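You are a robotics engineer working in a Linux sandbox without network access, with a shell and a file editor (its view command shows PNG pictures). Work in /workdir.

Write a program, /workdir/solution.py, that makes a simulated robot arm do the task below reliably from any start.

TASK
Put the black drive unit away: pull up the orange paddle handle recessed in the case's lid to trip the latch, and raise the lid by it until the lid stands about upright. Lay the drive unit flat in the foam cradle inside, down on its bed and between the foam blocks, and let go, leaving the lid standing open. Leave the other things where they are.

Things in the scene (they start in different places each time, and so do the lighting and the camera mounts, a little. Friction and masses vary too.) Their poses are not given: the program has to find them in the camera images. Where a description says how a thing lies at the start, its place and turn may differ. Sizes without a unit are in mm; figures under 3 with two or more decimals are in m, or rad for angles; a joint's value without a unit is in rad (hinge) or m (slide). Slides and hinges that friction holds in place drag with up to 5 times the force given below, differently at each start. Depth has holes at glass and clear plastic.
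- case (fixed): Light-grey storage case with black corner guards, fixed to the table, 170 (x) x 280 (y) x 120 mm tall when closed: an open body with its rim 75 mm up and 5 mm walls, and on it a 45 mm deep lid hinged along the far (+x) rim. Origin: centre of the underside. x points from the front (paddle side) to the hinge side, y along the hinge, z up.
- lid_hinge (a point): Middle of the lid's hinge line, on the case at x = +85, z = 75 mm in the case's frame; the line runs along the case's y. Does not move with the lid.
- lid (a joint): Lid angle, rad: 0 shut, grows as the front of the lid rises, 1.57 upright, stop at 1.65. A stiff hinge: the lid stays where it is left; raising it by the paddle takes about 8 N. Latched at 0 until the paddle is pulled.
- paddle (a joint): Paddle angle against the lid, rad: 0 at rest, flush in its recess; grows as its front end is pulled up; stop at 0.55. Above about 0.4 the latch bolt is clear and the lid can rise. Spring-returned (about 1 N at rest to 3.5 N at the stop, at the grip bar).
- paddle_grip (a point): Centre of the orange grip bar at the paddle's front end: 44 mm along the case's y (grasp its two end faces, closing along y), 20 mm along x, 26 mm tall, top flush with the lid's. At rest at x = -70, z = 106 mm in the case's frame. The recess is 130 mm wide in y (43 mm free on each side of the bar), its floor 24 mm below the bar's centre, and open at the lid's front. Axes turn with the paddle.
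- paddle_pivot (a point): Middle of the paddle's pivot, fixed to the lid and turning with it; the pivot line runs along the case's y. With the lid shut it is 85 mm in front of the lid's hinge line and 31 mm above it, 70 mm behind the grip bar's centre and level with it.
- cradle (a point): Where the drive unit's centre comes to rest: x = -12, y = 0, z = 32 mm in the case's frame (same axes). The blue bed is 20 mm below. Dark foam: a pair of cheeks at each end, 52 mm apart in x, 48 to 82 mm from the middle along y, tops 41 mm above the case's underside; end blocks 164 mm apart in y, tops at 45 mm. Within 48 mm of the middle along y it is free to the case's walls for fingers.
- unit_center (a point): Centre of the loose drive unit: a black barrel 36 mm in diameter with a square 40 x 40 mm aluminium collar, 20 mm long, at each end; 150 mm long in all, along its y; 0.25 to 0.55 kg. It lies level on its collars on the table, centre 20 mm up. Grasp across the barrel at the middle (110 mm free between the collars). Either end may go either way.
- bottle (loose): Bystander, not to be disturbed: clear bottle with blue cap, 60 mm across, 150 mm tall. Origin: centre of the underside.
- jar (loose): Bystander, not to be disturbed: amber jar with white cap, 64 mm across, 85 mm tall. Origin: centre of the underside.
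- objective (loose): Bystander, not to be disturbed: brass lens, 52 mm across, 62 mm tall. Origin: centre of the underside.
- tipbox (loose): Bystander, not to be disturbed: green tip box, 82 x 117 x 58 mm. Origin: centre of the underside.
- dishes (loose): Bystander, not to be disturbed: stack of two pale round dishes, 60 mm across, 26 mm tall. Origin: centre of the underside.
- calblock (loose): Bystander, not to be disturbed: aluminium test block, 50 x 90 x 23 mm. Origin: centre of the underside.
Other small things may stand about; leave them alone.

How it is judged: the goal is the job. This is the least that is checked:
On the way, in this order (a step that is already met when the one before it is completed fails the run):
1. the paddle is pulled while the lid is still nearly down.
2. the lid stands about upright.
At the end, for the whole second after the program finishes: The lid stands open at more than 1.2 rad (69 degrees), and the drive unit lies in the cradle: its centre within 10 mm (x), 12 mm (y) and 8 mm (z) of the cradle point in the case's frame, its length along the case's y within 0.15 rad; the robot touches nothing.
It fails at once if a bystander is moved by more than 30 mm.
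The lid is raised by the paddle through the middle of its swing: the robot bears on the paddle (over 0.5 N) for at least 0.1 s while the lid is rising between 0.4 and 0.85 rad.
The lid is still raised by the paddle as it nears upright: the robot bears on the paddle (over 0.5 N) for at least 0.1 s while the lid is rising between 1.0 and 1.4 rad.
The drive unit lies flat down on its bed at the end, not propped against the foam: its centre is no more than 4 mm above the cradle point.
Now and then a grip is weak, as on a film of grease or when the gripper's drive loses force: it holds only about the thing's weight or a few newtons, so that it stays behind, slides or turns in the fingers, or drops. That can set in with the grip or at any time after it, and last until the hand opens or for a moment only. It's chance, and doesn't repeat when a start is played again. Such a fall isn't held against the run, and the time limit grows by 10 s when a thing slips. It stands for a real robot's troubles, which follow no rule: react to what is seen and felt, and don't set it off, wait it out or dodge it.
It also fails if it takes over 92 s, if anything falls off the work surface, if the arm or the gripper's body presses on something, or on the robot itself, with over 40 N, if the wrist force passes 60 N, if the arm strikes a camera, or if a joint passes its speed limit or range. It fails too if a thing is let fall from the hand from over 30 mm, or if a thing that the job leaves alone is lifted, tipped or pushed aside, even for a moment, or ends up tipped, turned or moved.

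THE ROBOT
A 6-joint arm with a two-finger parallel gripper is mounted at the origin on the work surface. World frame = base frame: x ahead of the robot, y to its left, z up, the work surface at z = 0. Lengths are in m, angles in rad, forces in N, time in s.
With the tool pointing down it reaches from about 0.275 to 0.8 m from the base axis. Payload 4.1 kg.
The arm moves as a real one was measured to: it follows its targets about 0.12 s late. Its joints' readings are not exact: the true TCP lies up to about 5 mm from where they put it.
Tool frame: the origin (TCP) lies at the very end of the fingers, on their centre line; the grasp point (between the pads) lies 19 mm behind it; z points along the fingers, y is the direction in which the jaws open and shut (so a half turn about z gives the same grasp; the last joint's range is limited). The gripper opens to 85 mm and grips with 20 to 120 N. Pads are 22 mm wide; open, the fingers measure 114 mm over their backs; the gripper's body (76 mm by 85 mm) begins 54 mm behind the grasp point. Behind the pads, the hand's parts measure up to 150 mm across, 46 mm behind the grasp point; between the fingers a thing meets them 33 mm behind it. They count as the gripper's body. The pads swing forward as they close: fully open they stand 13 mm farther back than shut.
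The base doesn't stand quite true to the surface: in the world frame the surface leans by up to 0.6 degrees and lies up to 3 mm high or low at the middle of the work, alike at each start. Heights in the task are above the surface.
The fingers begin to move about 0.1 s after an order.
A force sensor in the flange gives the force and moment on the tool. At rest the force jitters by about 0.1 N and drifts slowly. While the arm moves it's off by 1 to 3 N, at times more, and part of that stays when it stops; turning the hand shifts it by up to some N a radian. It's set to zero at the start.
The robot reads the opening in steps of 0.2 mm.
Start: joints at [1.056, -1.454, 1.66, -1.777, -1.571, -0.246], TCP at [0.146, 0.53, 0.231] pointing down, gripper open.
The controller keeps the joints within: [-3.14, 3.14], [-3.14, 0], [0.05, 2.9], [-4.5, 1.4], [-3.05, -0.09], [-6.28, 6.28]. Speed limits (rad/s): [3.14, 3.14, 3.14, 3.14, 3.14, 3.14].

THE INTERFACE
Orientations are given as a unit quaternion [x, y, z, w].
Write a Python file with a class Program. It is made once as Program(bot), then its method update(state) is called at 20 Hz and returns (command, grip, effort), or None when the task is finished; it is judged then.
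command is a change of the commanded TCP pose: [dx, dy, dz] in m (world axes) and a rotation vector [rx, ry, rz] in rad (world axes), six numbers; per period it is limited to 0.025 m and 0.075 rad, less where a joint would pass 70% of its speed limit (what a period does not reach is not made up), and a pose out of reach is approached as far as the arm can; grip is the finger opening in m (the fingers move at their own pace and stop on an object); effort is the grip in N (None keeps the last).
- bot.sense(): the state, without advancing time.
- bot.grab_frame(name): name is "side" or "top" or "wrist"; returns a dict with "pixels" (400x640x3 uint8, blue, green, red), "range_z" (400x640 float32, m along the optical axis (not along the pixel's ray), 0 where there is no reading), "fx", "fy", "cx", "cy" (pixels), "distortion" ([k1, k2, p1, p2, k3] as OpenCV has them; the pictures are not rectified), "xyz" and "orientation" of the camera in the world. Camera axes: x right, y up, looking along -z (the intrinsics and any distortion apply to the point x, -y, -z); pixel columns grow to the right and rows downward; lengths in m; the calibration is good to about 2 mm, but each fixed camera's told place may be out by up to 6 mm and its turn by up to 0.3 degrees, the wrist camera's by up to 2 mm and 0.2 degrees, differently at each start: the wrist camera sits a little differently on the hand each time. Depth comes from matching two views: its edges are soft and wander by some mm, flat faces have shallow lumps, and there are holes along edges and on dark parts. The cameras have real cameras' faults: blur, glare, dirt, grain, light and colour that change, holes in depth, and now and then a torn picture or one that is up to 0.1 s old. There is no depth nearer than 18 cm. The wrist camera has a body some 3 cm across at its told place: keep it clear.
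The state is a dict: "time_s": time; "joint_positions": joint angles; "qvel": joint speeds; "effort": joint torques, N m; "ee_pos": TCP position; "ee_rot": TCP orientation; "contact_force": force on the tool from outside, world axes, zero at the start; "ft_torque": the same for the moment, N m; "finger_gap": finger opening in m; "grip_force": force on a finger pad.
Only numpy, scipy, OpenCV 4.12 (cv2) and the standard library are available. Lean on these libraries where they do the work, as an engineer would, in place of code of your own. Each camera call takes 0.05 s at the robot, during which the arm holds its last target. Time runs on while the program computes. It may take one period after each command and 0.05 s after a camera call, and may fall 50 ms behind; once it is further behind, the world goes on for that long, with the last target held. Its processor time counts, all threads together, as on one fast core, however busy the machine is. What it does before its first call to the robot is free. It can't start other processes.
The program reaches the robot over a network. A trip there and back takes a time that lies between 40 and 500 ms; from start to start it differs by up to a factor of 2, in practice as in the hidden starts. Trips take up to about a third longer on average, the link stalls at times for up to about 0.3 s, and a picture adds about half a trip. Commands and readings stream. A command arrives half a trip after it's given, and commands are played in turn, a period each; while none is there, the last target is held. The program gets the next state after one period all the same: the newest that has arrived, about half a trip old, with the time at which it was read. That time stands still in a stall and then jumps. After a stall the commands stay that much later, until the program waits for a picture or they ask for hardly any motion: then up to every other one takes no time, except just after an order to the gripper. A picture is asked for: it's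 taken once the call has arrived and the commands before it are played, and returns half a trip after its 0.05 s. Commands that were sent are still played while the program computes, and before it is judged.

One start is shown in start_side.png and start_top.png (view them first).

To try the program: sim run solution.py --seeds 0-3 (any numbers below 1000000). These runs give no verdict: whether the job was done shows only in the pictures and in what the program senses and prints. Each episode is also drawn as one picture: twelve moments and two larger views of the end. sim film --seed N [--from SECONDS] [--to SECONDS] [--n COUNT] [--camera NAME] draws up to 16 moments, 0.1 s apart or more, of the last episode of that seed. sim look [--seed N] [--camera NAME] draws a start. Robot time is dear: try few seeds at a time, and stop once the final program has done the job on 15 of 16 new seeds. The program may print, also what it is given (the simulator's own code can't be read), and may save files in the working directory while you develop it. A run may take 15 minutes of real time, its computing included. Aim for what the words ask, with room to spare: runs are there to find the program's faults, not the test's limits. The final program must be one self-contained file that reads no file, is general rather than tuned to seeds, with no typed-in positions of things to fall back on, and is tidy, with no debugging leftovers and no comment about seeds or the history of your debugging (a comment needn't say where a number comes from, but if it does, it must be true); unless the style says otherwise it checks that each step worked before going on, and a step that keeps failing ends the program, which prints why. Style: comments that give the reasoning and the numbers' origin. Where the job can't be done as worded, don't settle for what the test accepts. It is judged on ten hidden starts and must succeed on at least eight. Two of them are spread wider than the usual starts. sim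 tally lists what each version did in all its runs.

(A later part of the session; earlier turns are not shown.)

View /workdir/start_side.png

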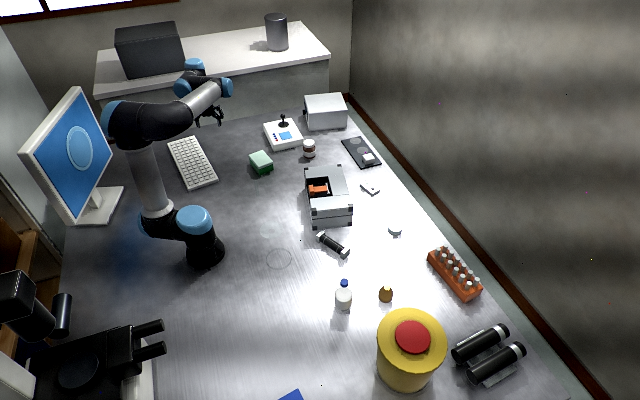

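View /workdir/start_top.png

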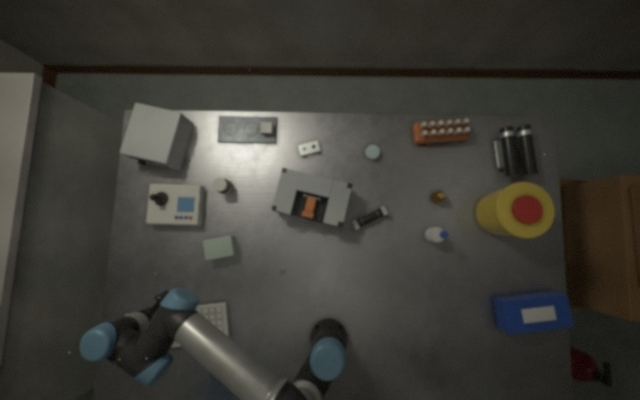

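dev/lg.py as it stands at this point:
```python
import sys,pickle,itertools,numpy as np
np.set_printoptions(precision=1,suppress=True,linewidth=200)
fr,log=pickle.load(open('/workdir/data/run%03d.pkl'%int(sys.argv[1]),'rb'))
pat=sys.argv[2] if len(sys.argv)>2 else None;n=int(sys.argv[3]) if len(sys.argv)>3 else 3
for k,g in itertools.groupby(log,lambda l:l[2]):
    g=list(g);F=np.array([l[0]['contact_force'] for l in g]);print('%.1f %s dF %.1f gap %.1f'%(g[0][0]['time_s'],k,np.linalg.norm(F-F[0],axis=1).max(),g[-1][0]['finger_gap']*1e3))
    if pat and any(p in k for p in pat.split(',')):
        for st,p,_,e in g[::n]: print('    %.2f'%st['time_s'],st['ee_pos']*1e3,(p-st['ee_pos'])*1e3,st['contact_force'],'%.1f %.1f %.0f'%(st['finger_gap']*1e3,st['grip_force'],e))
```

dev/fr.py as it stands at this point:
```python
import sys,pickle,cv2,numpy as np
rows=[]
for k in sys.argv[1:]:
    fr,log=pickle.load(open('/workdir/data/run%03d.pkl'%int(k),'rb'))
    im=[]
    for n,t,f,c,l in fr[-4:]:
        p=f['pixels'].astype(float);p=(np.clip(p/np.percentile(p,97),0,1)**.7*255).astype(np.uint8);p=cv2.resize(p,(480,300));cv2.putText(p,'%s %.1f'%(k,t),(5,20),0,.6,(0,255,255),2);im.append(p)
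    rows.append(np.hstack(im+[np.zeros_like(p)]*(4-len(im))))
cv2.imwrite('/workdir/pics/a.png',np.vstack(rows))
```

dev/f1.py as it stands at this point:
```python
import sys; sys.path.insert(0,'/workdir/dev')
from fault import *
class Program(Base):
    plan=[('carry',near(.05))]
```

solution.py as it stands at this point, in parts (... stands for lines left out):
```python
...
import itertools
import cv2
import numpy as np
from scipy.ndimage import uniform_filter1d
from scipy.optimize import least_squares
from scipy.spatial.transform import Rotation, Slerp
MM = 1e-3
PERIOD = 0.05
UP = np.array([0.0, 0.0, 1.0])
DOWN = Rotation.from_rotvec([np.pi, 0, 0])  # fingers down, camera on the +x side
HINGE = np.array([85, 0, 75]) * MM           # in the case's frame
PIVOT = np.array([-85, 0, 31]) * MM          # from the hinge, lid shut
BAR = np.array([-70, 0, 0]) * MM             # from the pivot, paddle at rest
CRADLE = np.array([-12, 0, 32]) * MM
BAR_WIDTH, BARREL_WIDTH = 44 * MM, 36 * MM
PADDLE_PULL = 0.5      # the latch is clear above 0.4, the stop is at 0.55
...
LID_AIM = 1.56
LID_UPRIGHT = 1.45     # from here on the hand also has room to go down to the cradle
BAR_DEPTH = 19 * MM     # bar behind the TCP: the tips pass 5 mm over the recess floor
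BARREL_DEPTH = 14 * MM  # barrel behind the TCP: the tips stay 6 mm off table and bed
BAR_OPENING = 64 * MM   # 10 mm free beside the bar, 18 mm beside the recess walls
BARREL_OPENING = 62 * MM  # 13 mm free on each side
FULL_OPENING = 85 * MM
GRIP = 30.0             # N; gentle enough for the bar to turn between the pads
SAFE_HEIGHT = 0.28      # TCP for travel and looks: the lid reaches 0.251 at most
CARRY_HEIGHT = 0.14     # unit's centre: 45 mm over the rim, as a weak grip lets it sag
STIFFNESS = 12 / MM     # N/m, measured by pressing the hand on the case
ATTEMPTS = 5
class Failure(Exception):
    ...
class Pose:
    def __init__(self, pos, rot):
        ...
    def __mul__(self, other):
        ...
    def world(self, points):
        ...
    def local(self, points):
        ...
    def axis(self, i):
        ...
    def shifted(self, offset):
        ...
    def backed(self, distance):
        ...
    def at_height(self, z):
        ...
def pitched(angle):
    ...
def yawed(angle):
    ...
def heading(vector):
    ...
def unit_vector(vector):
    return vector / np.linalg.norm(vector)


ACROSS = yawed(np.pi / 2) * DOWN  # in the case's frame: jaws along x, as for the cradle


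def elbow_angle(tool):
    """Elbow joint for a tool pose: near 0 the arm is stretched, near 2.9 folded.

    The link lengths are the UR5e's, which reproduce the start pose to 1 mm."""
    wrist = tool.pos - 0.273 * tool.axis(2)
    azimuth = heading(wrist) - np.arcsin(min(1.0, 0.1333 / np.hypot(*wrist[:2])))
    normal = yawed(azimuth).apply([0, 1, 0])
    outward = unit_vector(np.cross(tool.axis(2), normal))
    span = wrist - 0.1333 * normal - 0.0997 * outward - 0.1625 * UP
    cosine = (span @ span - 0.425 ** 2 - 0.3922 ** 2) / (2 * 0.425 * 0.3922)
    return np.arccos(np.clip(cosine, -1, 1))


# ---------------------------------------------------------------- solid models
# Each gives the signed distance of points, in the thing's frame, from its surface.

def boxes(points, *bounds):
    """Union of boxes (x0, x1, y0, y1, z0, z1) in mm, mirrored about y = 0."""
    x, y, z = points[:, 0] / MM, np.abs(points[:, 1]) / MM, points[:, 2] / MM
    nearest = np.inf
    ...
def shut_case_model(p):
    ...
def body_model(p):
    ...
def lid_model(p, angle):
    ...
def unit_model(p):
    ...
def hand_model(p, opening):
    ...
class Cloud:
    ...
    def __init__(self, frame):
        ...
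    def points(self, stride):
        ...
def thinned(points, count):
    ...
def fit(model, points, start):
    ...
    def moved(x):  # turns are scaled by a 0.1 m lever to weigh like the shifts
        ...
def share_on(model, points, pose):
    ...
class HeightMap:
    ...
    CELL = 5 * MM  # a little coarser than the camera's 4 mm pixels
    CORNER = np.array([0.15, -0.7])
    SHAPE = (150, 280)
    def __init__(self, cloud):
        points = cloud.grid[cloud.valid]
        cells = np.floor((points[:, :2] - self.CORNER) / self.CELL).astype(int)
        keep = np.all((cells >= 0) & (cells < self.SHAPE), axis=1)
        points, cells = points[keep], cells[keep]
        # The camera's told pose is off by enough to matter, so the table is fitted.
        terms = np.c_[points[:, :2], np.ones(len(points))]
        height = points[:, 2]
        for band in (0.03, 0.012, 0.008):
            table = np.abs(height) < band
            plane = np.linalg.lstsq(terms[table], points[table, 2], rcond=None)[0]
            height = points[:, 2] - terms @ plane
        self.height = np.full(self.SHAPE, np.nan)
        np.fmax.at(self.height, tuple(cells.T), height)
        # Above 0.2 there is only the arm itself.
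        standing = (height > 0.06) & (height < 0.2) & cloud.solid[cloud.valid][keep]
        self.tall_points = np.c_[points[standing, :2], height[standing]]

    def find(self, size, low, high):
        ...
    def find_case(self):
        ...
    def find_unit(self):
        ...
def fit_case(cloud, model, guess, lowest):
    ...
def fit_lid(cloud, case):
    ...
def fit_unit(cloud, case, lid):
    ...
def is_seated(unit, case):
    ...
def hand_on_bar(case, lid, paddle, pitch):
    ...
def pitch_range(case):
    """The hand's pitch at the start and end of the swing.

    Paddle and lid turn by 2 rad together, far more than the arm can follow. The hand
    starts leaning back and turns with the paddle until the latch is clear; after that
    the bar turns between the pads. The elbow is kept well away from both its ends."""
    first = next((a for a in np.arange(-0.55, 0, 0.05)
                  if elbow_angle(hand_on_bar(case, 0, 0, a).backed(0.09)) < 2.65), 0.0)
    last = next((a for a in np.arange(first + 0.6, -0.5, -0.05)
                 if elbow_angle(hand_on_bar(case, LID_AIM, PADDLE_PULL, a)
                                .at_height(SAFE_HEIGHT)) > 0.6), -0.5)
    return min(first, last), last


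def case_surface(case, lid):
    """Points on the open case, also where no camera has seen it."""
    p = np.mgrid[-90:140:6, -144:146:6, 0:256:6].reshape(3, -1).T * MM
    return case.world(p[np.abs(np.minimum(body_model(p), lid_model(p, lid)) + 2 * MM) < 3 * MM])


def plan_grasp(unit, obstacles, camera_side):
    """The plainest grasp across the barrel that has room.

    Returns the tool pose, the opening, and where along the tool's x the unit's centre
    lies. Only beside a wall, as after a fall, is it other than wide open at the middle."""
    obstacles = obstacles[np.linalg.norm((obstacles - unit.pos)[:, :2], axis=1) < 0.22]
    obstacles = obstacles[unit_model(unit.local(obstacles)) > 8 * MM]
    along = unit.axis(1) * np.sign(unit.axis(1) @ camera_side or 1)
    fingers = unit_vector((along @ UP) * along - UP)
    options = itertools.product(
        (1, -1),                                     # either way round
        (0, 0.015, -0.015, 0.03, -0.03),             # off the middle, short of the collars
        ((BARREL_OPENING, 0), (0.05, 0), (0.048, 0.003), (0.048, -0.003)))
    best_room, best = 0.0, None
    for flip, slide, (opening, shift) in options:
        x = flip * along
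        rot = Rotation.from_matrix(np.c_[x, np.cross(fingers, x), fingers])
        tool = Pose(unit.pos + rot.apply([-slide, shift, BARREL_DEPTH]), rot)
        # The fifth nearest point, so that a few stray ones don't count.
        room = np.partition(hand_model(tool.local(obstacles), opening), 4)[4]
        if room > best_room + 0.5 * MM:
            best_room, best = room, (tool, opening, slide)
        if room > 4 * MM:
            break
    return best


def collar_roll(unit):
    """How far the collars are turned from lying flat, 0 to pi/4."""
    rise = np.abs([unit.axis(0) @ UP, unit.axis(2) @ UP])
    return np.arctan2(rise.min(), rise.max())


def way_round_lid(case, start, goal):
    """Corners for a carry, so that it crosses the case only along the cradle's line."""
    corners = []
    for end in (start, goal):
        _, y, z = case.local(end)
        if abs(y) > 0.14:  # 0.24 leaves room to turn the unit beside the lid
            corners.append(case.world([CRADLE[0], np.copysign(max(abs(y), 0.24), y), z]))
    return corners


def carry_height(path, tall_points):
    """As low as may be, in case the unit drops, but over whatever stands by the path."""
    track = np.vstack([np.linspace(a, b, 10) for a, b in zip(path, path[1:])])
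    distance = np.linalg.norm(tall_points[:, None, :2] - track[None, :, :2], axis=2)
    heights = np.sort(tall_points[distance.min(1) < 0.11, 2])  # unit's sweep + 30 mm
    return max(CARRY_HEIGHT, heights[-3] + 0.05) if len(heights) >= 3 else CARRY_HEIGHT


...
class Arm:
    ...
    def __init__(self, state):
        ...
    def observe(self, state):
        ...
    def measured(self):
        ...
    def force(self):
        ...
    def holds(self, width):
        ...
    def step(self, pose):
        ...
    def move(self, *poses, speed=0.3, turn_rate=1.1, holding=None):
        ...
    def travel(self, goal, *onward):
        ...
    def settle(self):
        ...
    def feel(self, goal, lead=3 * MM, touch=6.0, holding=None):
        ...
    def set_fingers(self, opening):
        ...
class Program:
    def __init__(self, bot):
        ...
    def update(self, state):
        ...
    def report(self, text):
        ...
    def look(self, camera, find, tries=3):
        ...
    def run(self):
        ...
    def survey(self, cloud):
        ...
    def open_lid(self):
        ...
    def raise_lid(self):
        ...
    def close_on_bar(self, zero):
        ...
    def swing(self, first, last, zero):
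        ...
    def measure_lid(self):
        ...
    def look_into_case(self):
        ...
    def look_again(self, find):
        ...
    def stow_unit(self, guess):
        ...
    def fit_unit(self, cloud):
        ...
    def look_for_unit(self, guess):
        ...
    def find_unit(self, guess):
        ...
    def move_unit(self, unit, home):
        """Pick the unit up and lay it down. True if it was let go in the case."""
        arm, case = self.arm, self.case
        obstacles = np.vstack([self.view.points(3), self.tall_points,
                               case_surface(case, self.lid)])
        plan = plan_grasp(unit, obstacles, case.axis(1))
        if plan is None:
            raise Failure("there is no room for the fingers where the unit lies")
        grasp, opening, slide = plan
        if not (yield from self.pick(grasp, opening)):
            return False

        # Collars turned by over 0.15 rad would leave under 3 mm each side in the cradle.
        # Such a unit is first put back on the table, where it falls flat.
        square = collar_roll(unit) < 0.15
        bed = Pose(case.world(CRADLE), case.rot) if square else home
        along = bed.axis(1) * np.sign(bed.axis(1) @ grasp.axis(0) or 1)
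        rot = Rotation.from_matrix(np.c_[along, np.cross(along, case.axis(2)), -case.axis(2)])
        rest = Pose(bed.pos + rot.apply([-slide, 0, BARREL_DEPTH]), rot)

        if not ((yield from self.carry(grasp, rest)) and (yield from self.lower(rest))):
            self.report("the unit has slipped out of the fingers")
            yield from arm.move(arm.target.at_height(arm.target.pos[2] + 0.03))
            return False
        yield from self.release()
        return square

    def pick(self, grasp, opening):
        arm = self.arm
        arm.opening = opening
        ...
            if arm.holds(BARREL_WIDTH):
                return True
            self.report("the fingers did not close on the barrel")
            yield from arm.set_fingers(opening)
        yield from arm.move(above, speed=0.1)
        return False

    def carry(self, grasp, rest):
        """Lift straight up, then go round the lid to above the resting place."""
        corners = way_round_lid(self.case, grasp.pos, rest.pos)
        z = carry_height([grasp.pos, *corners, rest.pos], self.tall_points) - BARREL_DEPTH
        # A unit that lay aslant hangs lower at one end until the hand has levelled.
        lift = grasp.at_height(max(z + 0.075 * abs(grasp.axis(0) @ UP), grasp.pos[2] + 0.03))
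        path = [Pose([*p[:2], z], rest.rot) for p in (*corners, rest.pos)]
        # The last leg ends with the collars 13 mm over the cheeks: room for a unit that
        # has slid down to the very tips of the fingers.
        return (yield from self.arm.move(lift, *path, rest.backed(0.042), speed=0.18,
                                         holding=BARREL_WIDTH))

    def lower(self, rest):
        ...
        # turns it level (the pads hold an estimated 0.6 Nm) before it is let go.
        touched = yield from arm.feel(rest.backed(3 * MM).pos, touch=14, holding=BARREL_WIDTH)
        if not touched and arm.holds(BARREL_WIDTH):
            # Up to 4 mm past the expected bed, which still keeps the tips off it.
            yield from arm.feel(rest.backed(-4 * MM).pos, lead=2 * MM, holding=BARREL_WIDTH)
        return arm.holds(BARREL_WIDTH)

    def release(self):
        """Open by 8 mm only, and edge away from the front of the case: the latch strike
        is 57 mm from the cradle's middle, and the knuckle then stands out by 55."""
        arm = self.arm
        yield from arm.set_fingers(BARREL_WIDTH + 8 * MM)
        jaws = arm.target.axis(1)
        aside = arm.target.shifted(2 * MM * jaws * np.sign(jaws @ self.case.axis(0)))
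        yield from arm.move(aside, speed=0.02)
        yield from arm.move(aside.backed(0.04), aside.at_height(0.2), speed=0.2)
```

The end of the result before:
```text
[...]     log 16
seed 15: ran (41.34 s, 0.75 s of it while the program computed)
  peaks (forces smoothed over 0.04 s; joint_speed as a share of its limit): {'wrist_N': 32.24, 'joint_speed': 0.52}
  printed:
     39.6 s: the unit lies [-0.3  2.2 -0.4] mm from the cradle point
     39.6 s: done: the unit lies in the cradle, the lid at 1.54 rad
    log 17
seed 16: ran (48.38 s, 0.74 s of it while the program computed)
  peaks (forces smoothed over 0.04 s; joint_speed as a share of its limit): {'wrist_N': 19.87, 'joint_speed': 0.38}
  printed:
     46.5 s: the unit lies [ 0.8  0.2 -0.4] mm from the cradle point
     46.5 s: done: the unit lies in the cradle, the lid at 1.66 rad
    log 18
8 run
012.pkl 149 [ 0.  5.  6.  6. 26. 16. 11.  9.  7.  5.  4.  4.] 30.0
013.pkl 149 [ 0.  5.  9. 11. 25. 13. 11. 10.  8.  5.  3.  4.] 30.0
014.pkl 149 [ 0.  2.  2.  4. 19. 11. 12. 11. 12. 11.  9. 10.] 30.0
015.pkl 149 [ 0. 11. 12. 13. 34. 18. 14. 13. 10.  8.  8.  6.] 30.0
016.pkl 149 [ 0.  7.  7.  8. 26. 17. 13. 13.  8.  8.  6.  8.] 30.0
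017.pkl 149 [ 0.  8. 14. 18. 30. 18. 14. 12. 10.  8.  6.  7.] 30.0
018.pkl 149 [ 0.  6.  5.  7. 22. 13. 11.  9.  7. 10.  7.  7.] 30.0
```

```bash
cd /workdir; sim film --seed 9 --from 27 --to 30 --n 4 --camera top; sim film --seed 9 --from 27 --to 30 --n 4 --camera side; ls -t pics | head -4; cat > dev/pos.py <<'E'
import sys,pickle,glob,numpy as np
from scipy.spatial.transform import Rotation as R
for f in sorted(glob.glob('/workdir/data/run*.pkl'))[int(sys.argv[1]):]:
    fr,log=pickle.load(open(f,'rb'));p,q=fr[-1][3];r=R.from_quat(q)
    u=[l[0] for l in log if 'pick/set_f' in l[2]][0]
    print(f[-7:],p[:2].round(3),'%.2f'%r.as_euler('xyz')[2],u['ee_pos'][:2].round(3),r.inv().apply(u['ee_pos']-p)[:2].round(3),u['joint_positions'].round(2))
E
python3 dev/pos.py 0
```

```text
picture: /workdir/pics/part_0_9.png
picture: /workdir/pics/part_1_9.png
part_1_9.png
part_0_9.png
film_36_16.png
film_36_15.png
000.pkl [ 0.575 -0.182] 0.05 [0.578 0.182] [0.022 0.363] [ 0.08 -1.09  1.82 -2.31 -1.58 -2.26]
001.pkl [0.497 0.239] -0.29 [ 0.488 -0.115] [ 0.091 -0.342] [-0.5  -1.28  2.12 -2.41 -1.57 -1.36]
002.pkl [ 0.59  -0.164] 0.27 [0.605 0.211] [0.116 0.357] [ 0.13 -1.03  1.71 -2.26 -1.57 -2.96]
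003.pkl [0.505 0.192] -0.24 [ 0.612 -0.119] [ 0.178 -0.277] [-0.41 -1.06  1.76 -2.27 -1.57 -0.44]
004.pkl [0.472 0.272] -0.24 [ 0.572 -0.103] [ 0.187 -0.339] [-0.41 -1.13  1.9  -2.34 -1.57 -2.93]
005.pkl [ 0.498 -0.231] -0.13 [0.52  0.253] [-0.04   0.483] [ 0.22 -1.14  1.9  -2.33 -1.57 -2.42]
006.pkl [0.46  0.232] -0.07 [ 0.498 -0.062] [ 0.059 -0.291] [-0.39 -1.29  2.12 -2.41 -1.58 -2.33]
007.pkl [ 0.566 -0.237] -0.16 [0.522 0.27 ] [-0.124  0.493] [ 0.25 -1.12  1.87 -2.32 -1.57 -2.72]
008.pkl [0.46  0.233] -0.07 [ 0.498 -0.061] [ 0.06 -0.29] [-0.39 -1.29  2.12 -2.41 -1.58 -2.33]
009.pkl [ 0.566 -0.237] -0.16 [0.522 0.27 ] [-0.124  0.494] [ 0.25 -1.12  1.87 -2.32 -1.57 -2.71]
010.pkl [0.479 0.189] 0.17 [ 0.59  -0.049] [ 0.069 -0.254] [-0.31 -1.12  1.86 -2.32 -1.57 -2.69]
011.pkl [ 0.428 -0.254] 0.17 [0.605 0.047] [0.225 0.267] [-0.14 -1.09  1.81 -2.29 -1.57 -1.6 ]
012.pkl [0.528 0.127] -0.21 [ 0.588 -0.222] [ 0.131 -0.329] [-0.58 -1.05  1.75 -2.27 -1.57 -3.48]
013.pkl [ 0.61  -0.121] -0.19 [0.464 0.108] [-0.186  0.198] [-0.06 -1.33  2.19 -2.43 -1.57 -2.8 ]
014.pkl [0.491 0.257] -0.28 [ 0.385 -0.208] [ 0.027 -0.476] [-0.81 -1.42  2.29 -2.44 -1.57 -0.74]
015.pkl [ 0.557 -0.122] -0.14 [0.525 0.237] [-0.083  0.351] [ 0.19 -1.14  1.91 -2.33 -1.57 -0.75]
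016.pkl [ 0.542 -0.17 ] 0.22 [0.462 0.076] [-0.024  0.257] [-0.13 -1.35  2.21 -2.44 -1.57 -2.91]
017.pkl [0.555 0.143] -0.27 [ 0.501 -0.088] [ 0.01  -0.237] [-0.44 -1.28  2.1  -2.41 -1.58 -2.55]
018.pkl [ 0.56 -0.31] -0.09 [0.417 0.205] [-0.189  0.499] [ 0.16 -1.36  2.22 -2.44 -1.57 -2.83]
```

View /workdir/pics/part_0_9.png

View /workdir/pics/part_1_9.png

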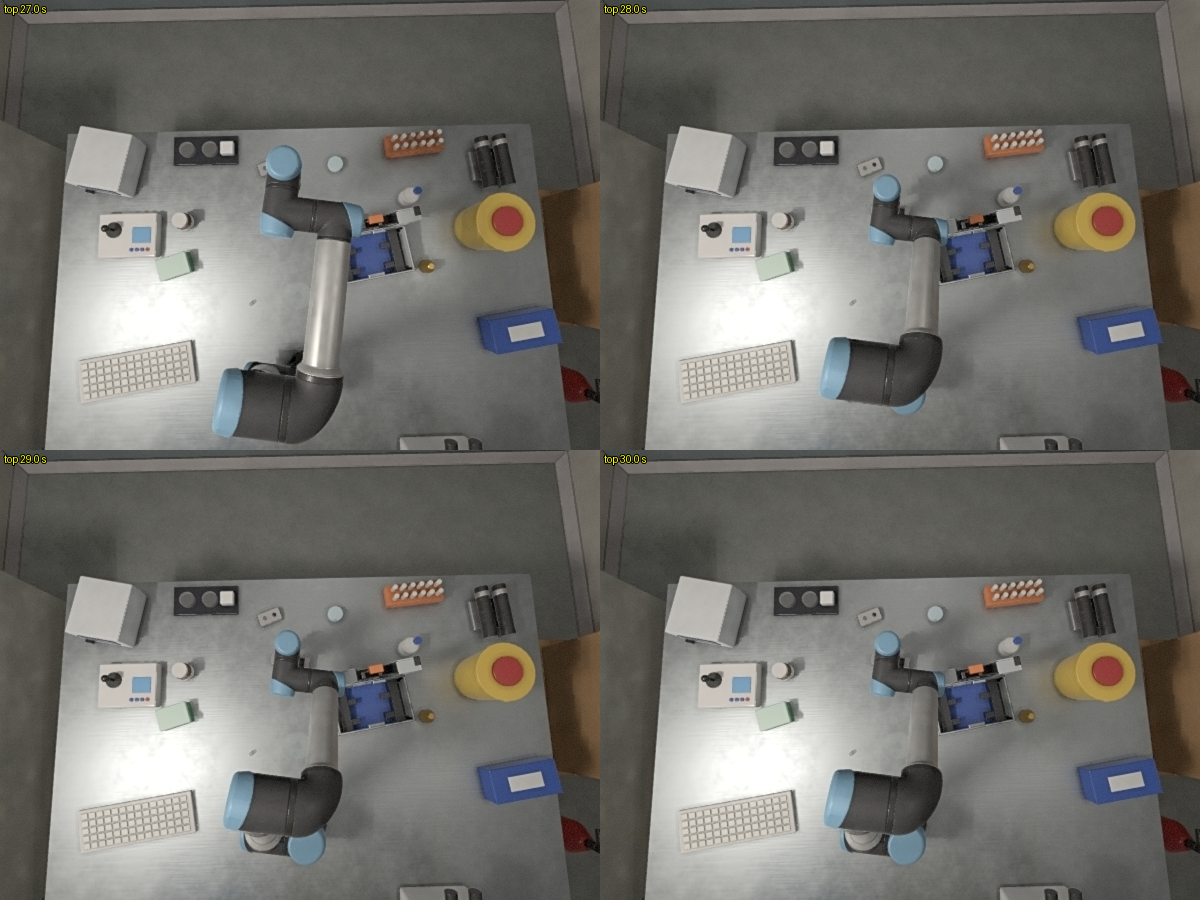

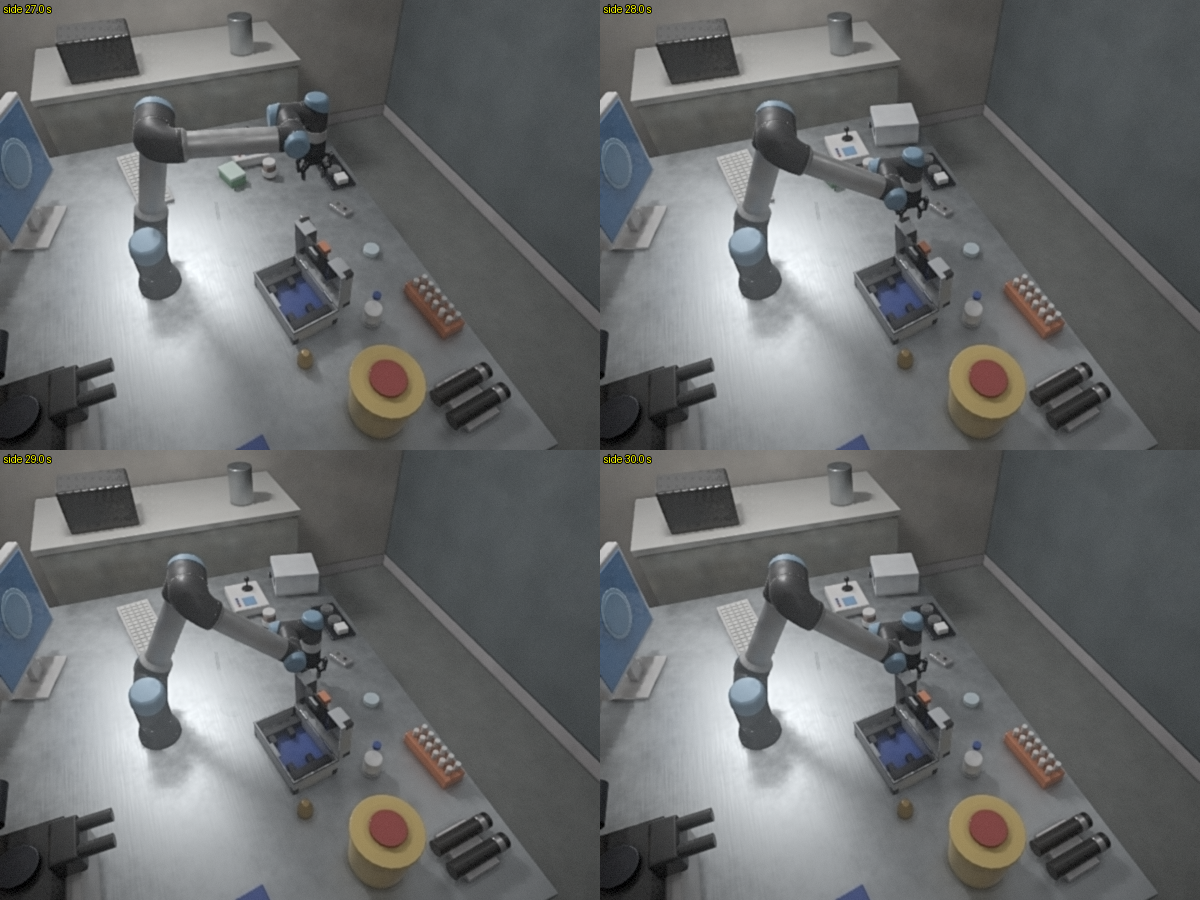

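```bash
cd /workdir; python3 dev/lg.py 11 pick/settle,pick/set_f 3 | grep -A8 "44.0 move"; cat > dev/t3.py <<'E'
import sys;sys.path.insert(0,'/workdir')
from solution import *
import pickle
ims=[]
for k in (11,18):
    fr,log=pickle.load(open('data/run%03d.pkl'%k,'rb'));c=Cloud(fr[0][2]);p=c.grid[c.solid]
    p=p[(abs(p[:,0]-.3)<.69)&(abs(p[:,1])<.89)];p=p[np.argsort(p[:,2])]
    im=np.zeros((700,900,3),np.uint8);col=cv2.applyColorMap(np.clip(p[:,2]/.4*255,0,255).astype(np.uint8),cv2.COLORMAP_TURBO)[:,0]
    for d in(0,1):
      for e in (0,1): im[(500-p[:,0]*500).astype(int)+d,(450-p[:,1]*500).astype(int)+e]=col
    for t in np.arange(-.8,1,.2):
        cv2.putText(im,'%.1f'%t,(int(450-t*500),690),0,.4,(255,255,255));cv2.putText(im,'%.1f'%t,(0,int(500-t*500)),0,.4,(255,255,255))
    ims.append(im);b=p[(p[:,1]<-.4)&(p[:,0]>.3)&(p[:,2]>.17)];print(b.min(0),b.max(0))
cv2.imwrite('pics/a.png',np.hstack(ims))
E
python3 dev/t3.py
```

View /workdir/pics/a.png

```text
44.0 move_unit/pick/settle dF 1.1 gap 61.9
    43.96 [604.7  46.9   9.2] [ 0.  -0.  -2.2] [-0.1 -0.1 -1.2] 61.9 0.0 30
    44.11 [604.7  46.9   7.8] [-0.  -0.  -0.9] [ 0.3  0.1 -1.2] 61.9 0.0 30
44.2 move_unit/pick/set_fingers dF 1.5 gap 35.0
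    44.22 [604.7  46.9   7.1] [ 0.  -0.  -0.2] [ 0.4  0.2 -1.4] 61.9 0.0 30
    44.37 [604.7  46.9   7. ] [-0. -0. -0.] [ 0.4  0.  -1.6] 61.9 0.0 30
    44.52 [604.7  46.9   7. ] [-0. -0. -0.] [ 0.3 -0.1 -1.6] 58.5 0.0 30
    44.67 [604.6  46.9   7. ] [ 0. -0.  0.] [ 0.4 -0.1 -1.3] 36.4 0.0 30
44.8 move_unit/carry/move dF 5.5 gap 37.5
[ 0.42970322 -0.78708434  0.1700137 ] [ 0.62675045 -0.57821603  0.20787988]
[ 0.42361686 -0.78531563  0.17018054] [ 0.61268936 -0.58495224  0.21695064]
```

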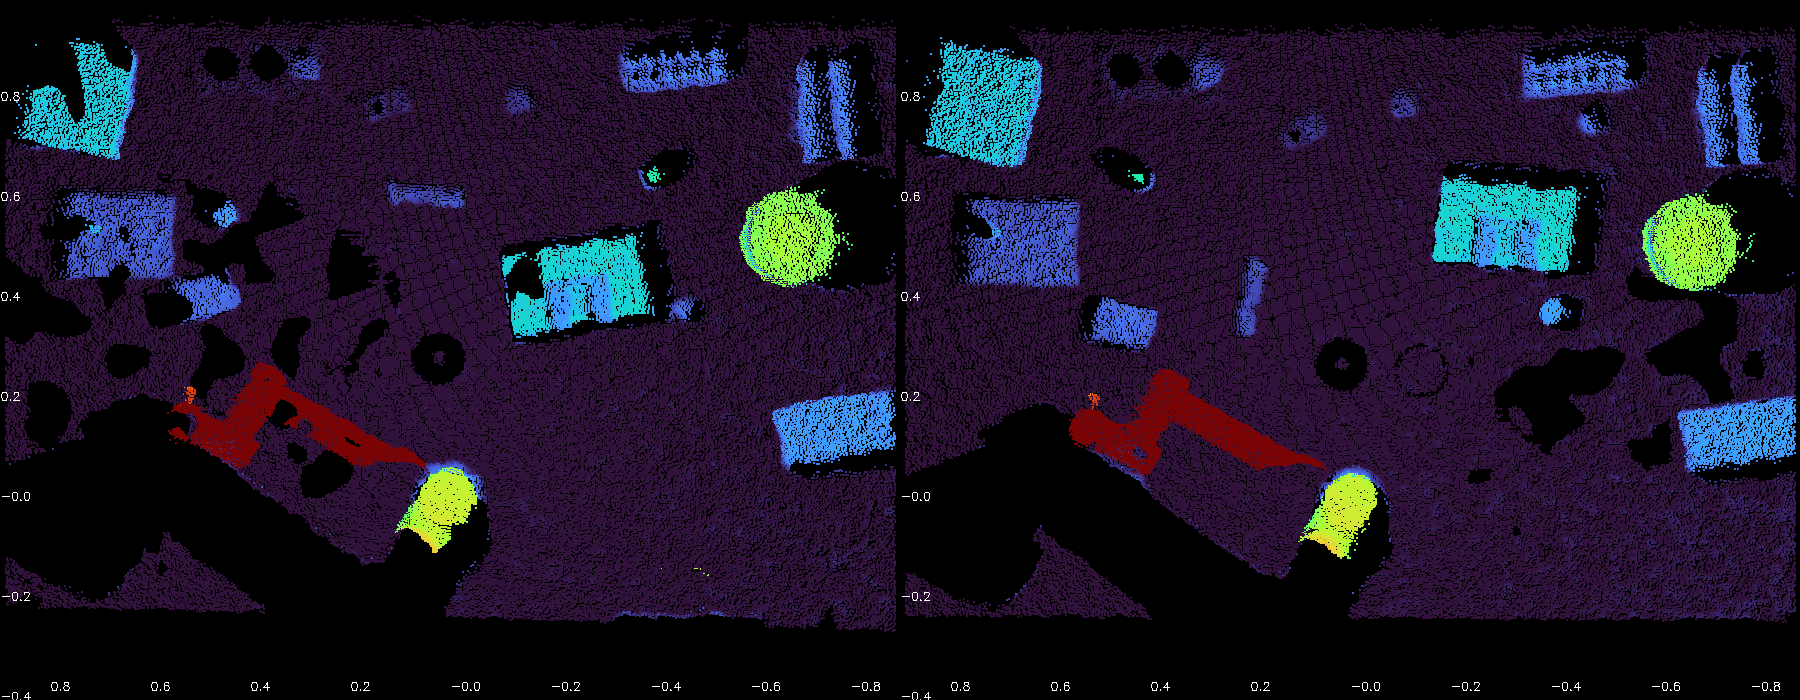

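```bash
cd /workdir; python3 - <<'E'
s=open('solution.py').read()
def rep(a,b):
    global s
    assert s.count(a)==1,a
    s=s.replace(a,b)
def between(a,b,new):
    global s
    i=s.index(a);j=s.index(b,i);s=s[:i]+new+s[j:]
between("def elbow_angle(tool):","# ---------------------------------------------------------------- solid models",'''class Posture:
    """Where the arm's joints are for a tool pose, with the elbow up.

    The link lengths are the UR5e's, which reproduce the start pose to 1 mm."""

    def __init__(self, tool):
        upper, fore, offset = 0.425, 0.3922, 0.1333
        wrist = tool.pos - 0.273 * tool.axis(2)
        azimuth = heading(wrist) - np.arcsin(min(1.0, offset / np.hypot(*wrist[:2])))
        left = yawed(azimuth).apply([0, 1, 0])
        crank = wrist - 0.0997 * unit_vector(np.cross(tool.axis(2), left))
        forearm_end = crank - offset * left
        span = forearm_end - 0.1625 * UP
        cosine = (span @ span - upper ** 2 - fore ** 2) / (2 * upper * fore)
        self.elbow = np.arccos(np.clip(cosine, -1, 1))  # 0 stretched, 2.9 folded
        slant = np.arctan2(upper * np.sin(self.elbow), fore + upper * np.cos(self.elbow))
        forearm = fore * Rotation.from_rotvec(slant * left).apply(unit_vector(span))
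        # Judging by the top camera, the wrist's housing ends some 0.2 m to the right.
        self.links = ((wrist, crank), (crank + 0.03 * left, crank - 0.175 * left),
                      (forearm_end, forearm_end - forearm))

    def room(self, points):
        """Distance of the points from wrist and forearm, taken as rods 90 mm thick."""
        nearest = np.inf
        for a, b in self.links:
            share = np.clip((points - a) @ (b - a) / ((b - a) @ (b - a)), 0, 1)
            nearest = np.minimum(
                nearest, np.linalg.norm(points - a - np.outer(share, b - a), axis=1))
        return nearest - 0.045


''')
rep("elbow_angle(hand_on_bar(case, 0, 0, a).backed(0.09)) < 2.65","Posture(hand_on_bar(case, 0, 0, a).backed(0.09)).elbow < 2.65")
rep("""elbow_angle(hand_on_bar(case, LID_AIM, PADDLE_PULL, a)
                                .at_height(SAFE_HEIGHT)) > 0.6""","""Posture(hand_on_bar(case, LID_AIM, PADDLE_PULL, a)
                            .at_height(SAFE_HEIGHT)).elbow > 0.6""")
rep("""        # Above 0.2 there is only the arm itself.
        standing = (height > 0.06) & (height < 0.2) &""","""        # Lower things are in no one's way, and above 0.25 there is only the arm itself.
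        standing = (height > 0.06) & (height < 0.25) &""")
between("def plan_grasp(","def collar_roll",'''def barrel_frame(centre, along, towards):
    """A frame at the unit's centre like a tool's: x along the barrel, z downwards."""
    x = along if along @ towards >= 0 else -along
    z = unit_vector((x @ UP) * x - UP)
    return Pose(centre, Rotation.from_matrix(np.c_[x, np.cross(z, x), z]))


def fifth_least(distances):
    """The clearance, such that a few stray points don't count."""
    return np.partition(distances, 4)[4]


def plan_transfer(unit, bed, case, obstacles):
    """The plainest grasp across the barrel that has room where the unit lies and on `bed`.

    Returns the tool poses for taking and for laying down, and the opening; or None.
    Usually that is upright, wide open and at the middle. But with the fingers at the
    table the wrist's housing is lower than the lid's top, so beside the lid the hand
    may have to lean along the barrel; and after a fall a wall may crowd the fingers."""
    obstacles = obstacles[unit_model(unit.local(obstacles)) > 8 * MM]
    near = obstacles[np.linalg.norm((obstacles - unit.pos)[:, :2], axis=1) < 0.22]
    high = obstacles[obstacles[:, 2] > 0.1]
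    best_room, best = 0.0, None
    for flip, lean in itertools.product((1, -1), (0, 0.15, -0.15, 0.3, -0.3, 0.4, -0.4)):
        source = barrel_frame(unit.pos, unit.axis(1), flip * case.axis(1))
        sink = barrel_frame(bed.pos, bed.axis(1), source.axis(0))
        for slide in (0, 0.015, -0.015, 0.03, -0.03):  # off the middle, short of the collars
            hold = Pose([slide, 0, 0], pitched(lean)).backed(-BARREL_DEPTH)
            take, lay = source * hold, sink * hold
            # The arm is modelled more roughly than the hand, so it gets 8 mm more.
            arm_room = min(fifth_least(Posture(p).room(high)) for p in (take, lay)) - 8 * MM
            if arm_room <= best_room:
                continue
            for opening, shift in ((BARREL_OPENING, 0), (0.05, 0), (0.048, 0.003),
                                   (0.048, -0.003)):
                tool = take.shifted(shift * take.axis(1))
                room = min(arm_room, fifth_least(hand_model(tool.local(near), opening)))
                if room > 4 * MM:
                    return tool, lay, opening
                if room > best_room:
                    best_room, best = room, (tool, lay, opening)
    return best


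''')
between("def way_round_lid","def carry_height",'''def way_round_lid(case, take, lay):
    """Tool poses for a carry that crosses the case only along the cradle's line.

    A unit outside the case is turned on that line 0.12 m from the case's side, where
    neither it nor the camera can swing into the lid."""
    path = [take]
    for end in (take, lay):
        _, y, z = case.local(end.pos)
        if abs(y) > 0.14:
            corner = case.world([CRADLE[0], np.copysign(max(abs(y), 0.26), y), z])
            path += [Pose(corner, path[-1].rot), Pose(corner, lay.rot)]
    return path + [lay]


''')
rep("np.linspace(a, b, 10) for","np.linspace(a.pos, b.pos, 10) for")
between("        obstacles = np.vstack([self.view.points(3)","        if not ((yield from self.carry","""        # Collars turned by over 0.15 rad would leave under 3 mm each side in the cradle.
        # Such a unit is first put back on the table, where it falls flat.
        square = collar_roll(unit) < 0.15
        bed = Pose(case.world(CRADLE), case.rot) if square else home
        obstacles = np.vstack([self.view.points(3), self.tall_points,
                               case_surface(case, self.lid)])
        plan = plan_transfer(unit, bed, case, obstacles)
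        if plan is None:
            raise Failure("there is no room for the hand where the unit lies")
        take, lay, opening = plan
        if not (yield from self.pick(take, opening)):
            return False
""")
rep("self.carry(grasp, rest)) and (yield from self.lower(rest))","self.carry(take, lay)) and (yield from self.lower(lay))")
between("    def carry(self","    def release",'''    def carry(self, take, lay):
        """Lift straight up, then go round the lid to above the resting place."""
        path = way_round_lid(self.case, take, lay)
        z = carry_height(path, self.tall_points) - BARREL_DEPTH
        path = [pose.at_height(z) for pose in path]
        # A unit that lay aslant hangs lower at one end until the hand has levelled it.
        droop = 0.075 * abs((take.axis(0) - lay.axis(0)) @ UP)
        path[:-2] = [pose.shifted(droop * UP) for pose in path[:-2]]
        # The last leg ends with the collars 13 mm over the cheeks: room for a unit that
        # has slid down to the very tips of the fingers.
        return (yield from self.arm.move(*path, lay.shifted(0.042 * self.case.axis(2)),
                                         speed=0.18, holding=BARREL_WIDTH))

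    def lower(self, lay):
        """Creep down until the unit is felt to rest. False if it has left the fingers."""
        arm, up = self.arm, self.case.axis(2)
        yield from arm.settle()
        # A unit that has tipped in the fingers lands on one end. Pressing on to 14 N
        # turns it level (the pads hold an estimated 0.6 Nm) before it is let go.
        touched = yield from arm.feel(lay.pos + 3 * MM * up, touch=14, holding=BARREL_WIDTH)
        if not touched and arm.holds(BARREL_WIDTH):
            # Up to 4 mm past the expected bed, which still keeps the tips off it.
            yield from arm.feel(lay.pos - 4 * MM * up, lead=2 * MM, holding=BARREL_WIDTH)
        return arm.holds(BARREL_WIDTH)

''')
rep("aside.backed(0.04), aside.at_height(0.2), speed=0.2","aside.at_height(0.2), speed=0.2")
open('solution.py','w').write(s)
E
cat > dev/t4.py <<'E'
import sys;sys.path.insert(0,'/workdir');sys.path.insert(0,'/workdir/dev')
from solution import *
import pickle,collections,time,kin
fr,log=pickle.load(open('data/run011.pkl','rb'));st=[l[0] for l in log if 'pick/set_f' in l[2]][0]
T=Pose(st['ee_pos'],Rotation.from_quat(st['ee_rot']));P=Posture(T);o=kin.fk(st['joint_positions'],True)
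print(P.elbow,st['joint_positions'][2],P.links[2][1],o[1][:3,3],P.links[2][0],o[2][:3,3])
C=Pose(fr[-1][3][0],Rotation.from_quat(fr[-1][3][1]))
for l in(1.5,1.55,1.6,1.65): print(l,P.room(case_surface(C,l)).min())
rng=np.random.default_rng(0);cnt=collections.Counter();tm=[];S={l:Pose([0,0,0],yawed(0)).local(case_surface(Pose([0,0,0],yawed(0)),l)) for l in(1.46,1.55,1.65)}
worst=[]
for i in range(700):
    s=rng.choice([-1,1]);C=Pose([rng.uniform(.41,.63),s*rng.uniform(.1,.33),0],yawed(rng.uniform(-.4,.4)))
    U=Pose([rng.uniform(.37,.64),-s*rng.uniform(.03,.29),.02],yawed(rng.uniform(0,3.14)));l=rng.choice(list(S))
    if abs(C.local(U.pos)[1])<.14+.03+.075*abs(U.axis(1)@C.axis(1)) or abs(C.local(U.pos)[1])<.22: continue
    ob=C.world(S[l]);t=time.time();r=plan_transfer(U,Pose(C.world(CRADLE),C.rot),C,ob);tm.append(time.time()-t)
    if r is None: cnt['none']+=1;print('none',C.pos,heading(C.axis(0)),C.local(U.pos),l);continue
    cnt[(round(abs(r[0].axis(0)[2]),2),bool(r[0].axis(0)@C.axis(1)>0),r[2])]+=1
    # clearance along approach and carry
    path=way_round_lid(C,r[0],r[1]);w=[r[0].backed(.07).at_height(.28),r[0].backed(.07),r[0]]+[p.at_height(.126) for p in path]+[r[1],r[1].at_height(.28)]
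    hi=ob[ob[:,2]>.1][::3];m=(9,)
    for k,(a,b) in enumerate(zip(w,w[1:])):
        for t in np.linspace(0,1,5):
            p=Pose(a.pos+(b.pos-a.pos)*t,Slerp((0,1),Rotation.concatenate([a.rot,b.rot]))(t))
            m=min(m,(Posture(p).room(hi).min(),'arm',k,i),(hand_model(p.local(hi),.044).min(),'hand',k,i))
    worst.append(m)
print(cnt,max(tm),sorted(worst)[:12])
E
OMP_NUM_THREADS=1 python3 dev/t4.py
```

```text
1.8081011854132871 1.809204 [ 0.19545126 -0.02799797  0.53885079] [ 0.19534818 -0.0282185   0.53888784] [ 0.48721097 -0.06979193  0.28010309] [ 0.48682388 -0.07032285  0.27987051]
1.5 -0.012339631448749479
1.55 -0.012339631448749479
1.6 -0.0053933123914652395
1.65 -0.0012102902047904998
Traceback (most recent call last):
  File "/workdir/dev/t4.py", line 15, in <module>
    ob=C.world(S[l]);t=time.time();r=plan_transfer(U,Pose(C.world(CRADLE),C.rot),C,ob);tm.append(time.time()-t)
                                     ~~~~~~~~~~~~~^^^^^^^^^^^^^^^^^^^^^^^^^^^^^^^^^^^^
  File "/workdir/solution.py", line 431, in plan_transfer
    room = min(arm_room, fifth_least(hand_model(tool.local(near), opening)))
                         ~~~~~~~~~~~^^^^^^^^^^^^^^^^^^^^^^^^^^^^^^^^^^^^^^^
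  File "/workdir/solution.py", line 404, in fifth_least
    return np.partition(distances, 4)[4]
           ~~~~~~~~~~~~~~~~~~~~~~~~~~^^^
IndexError: index 4 is out of bounds for axis 0 with size 0
```

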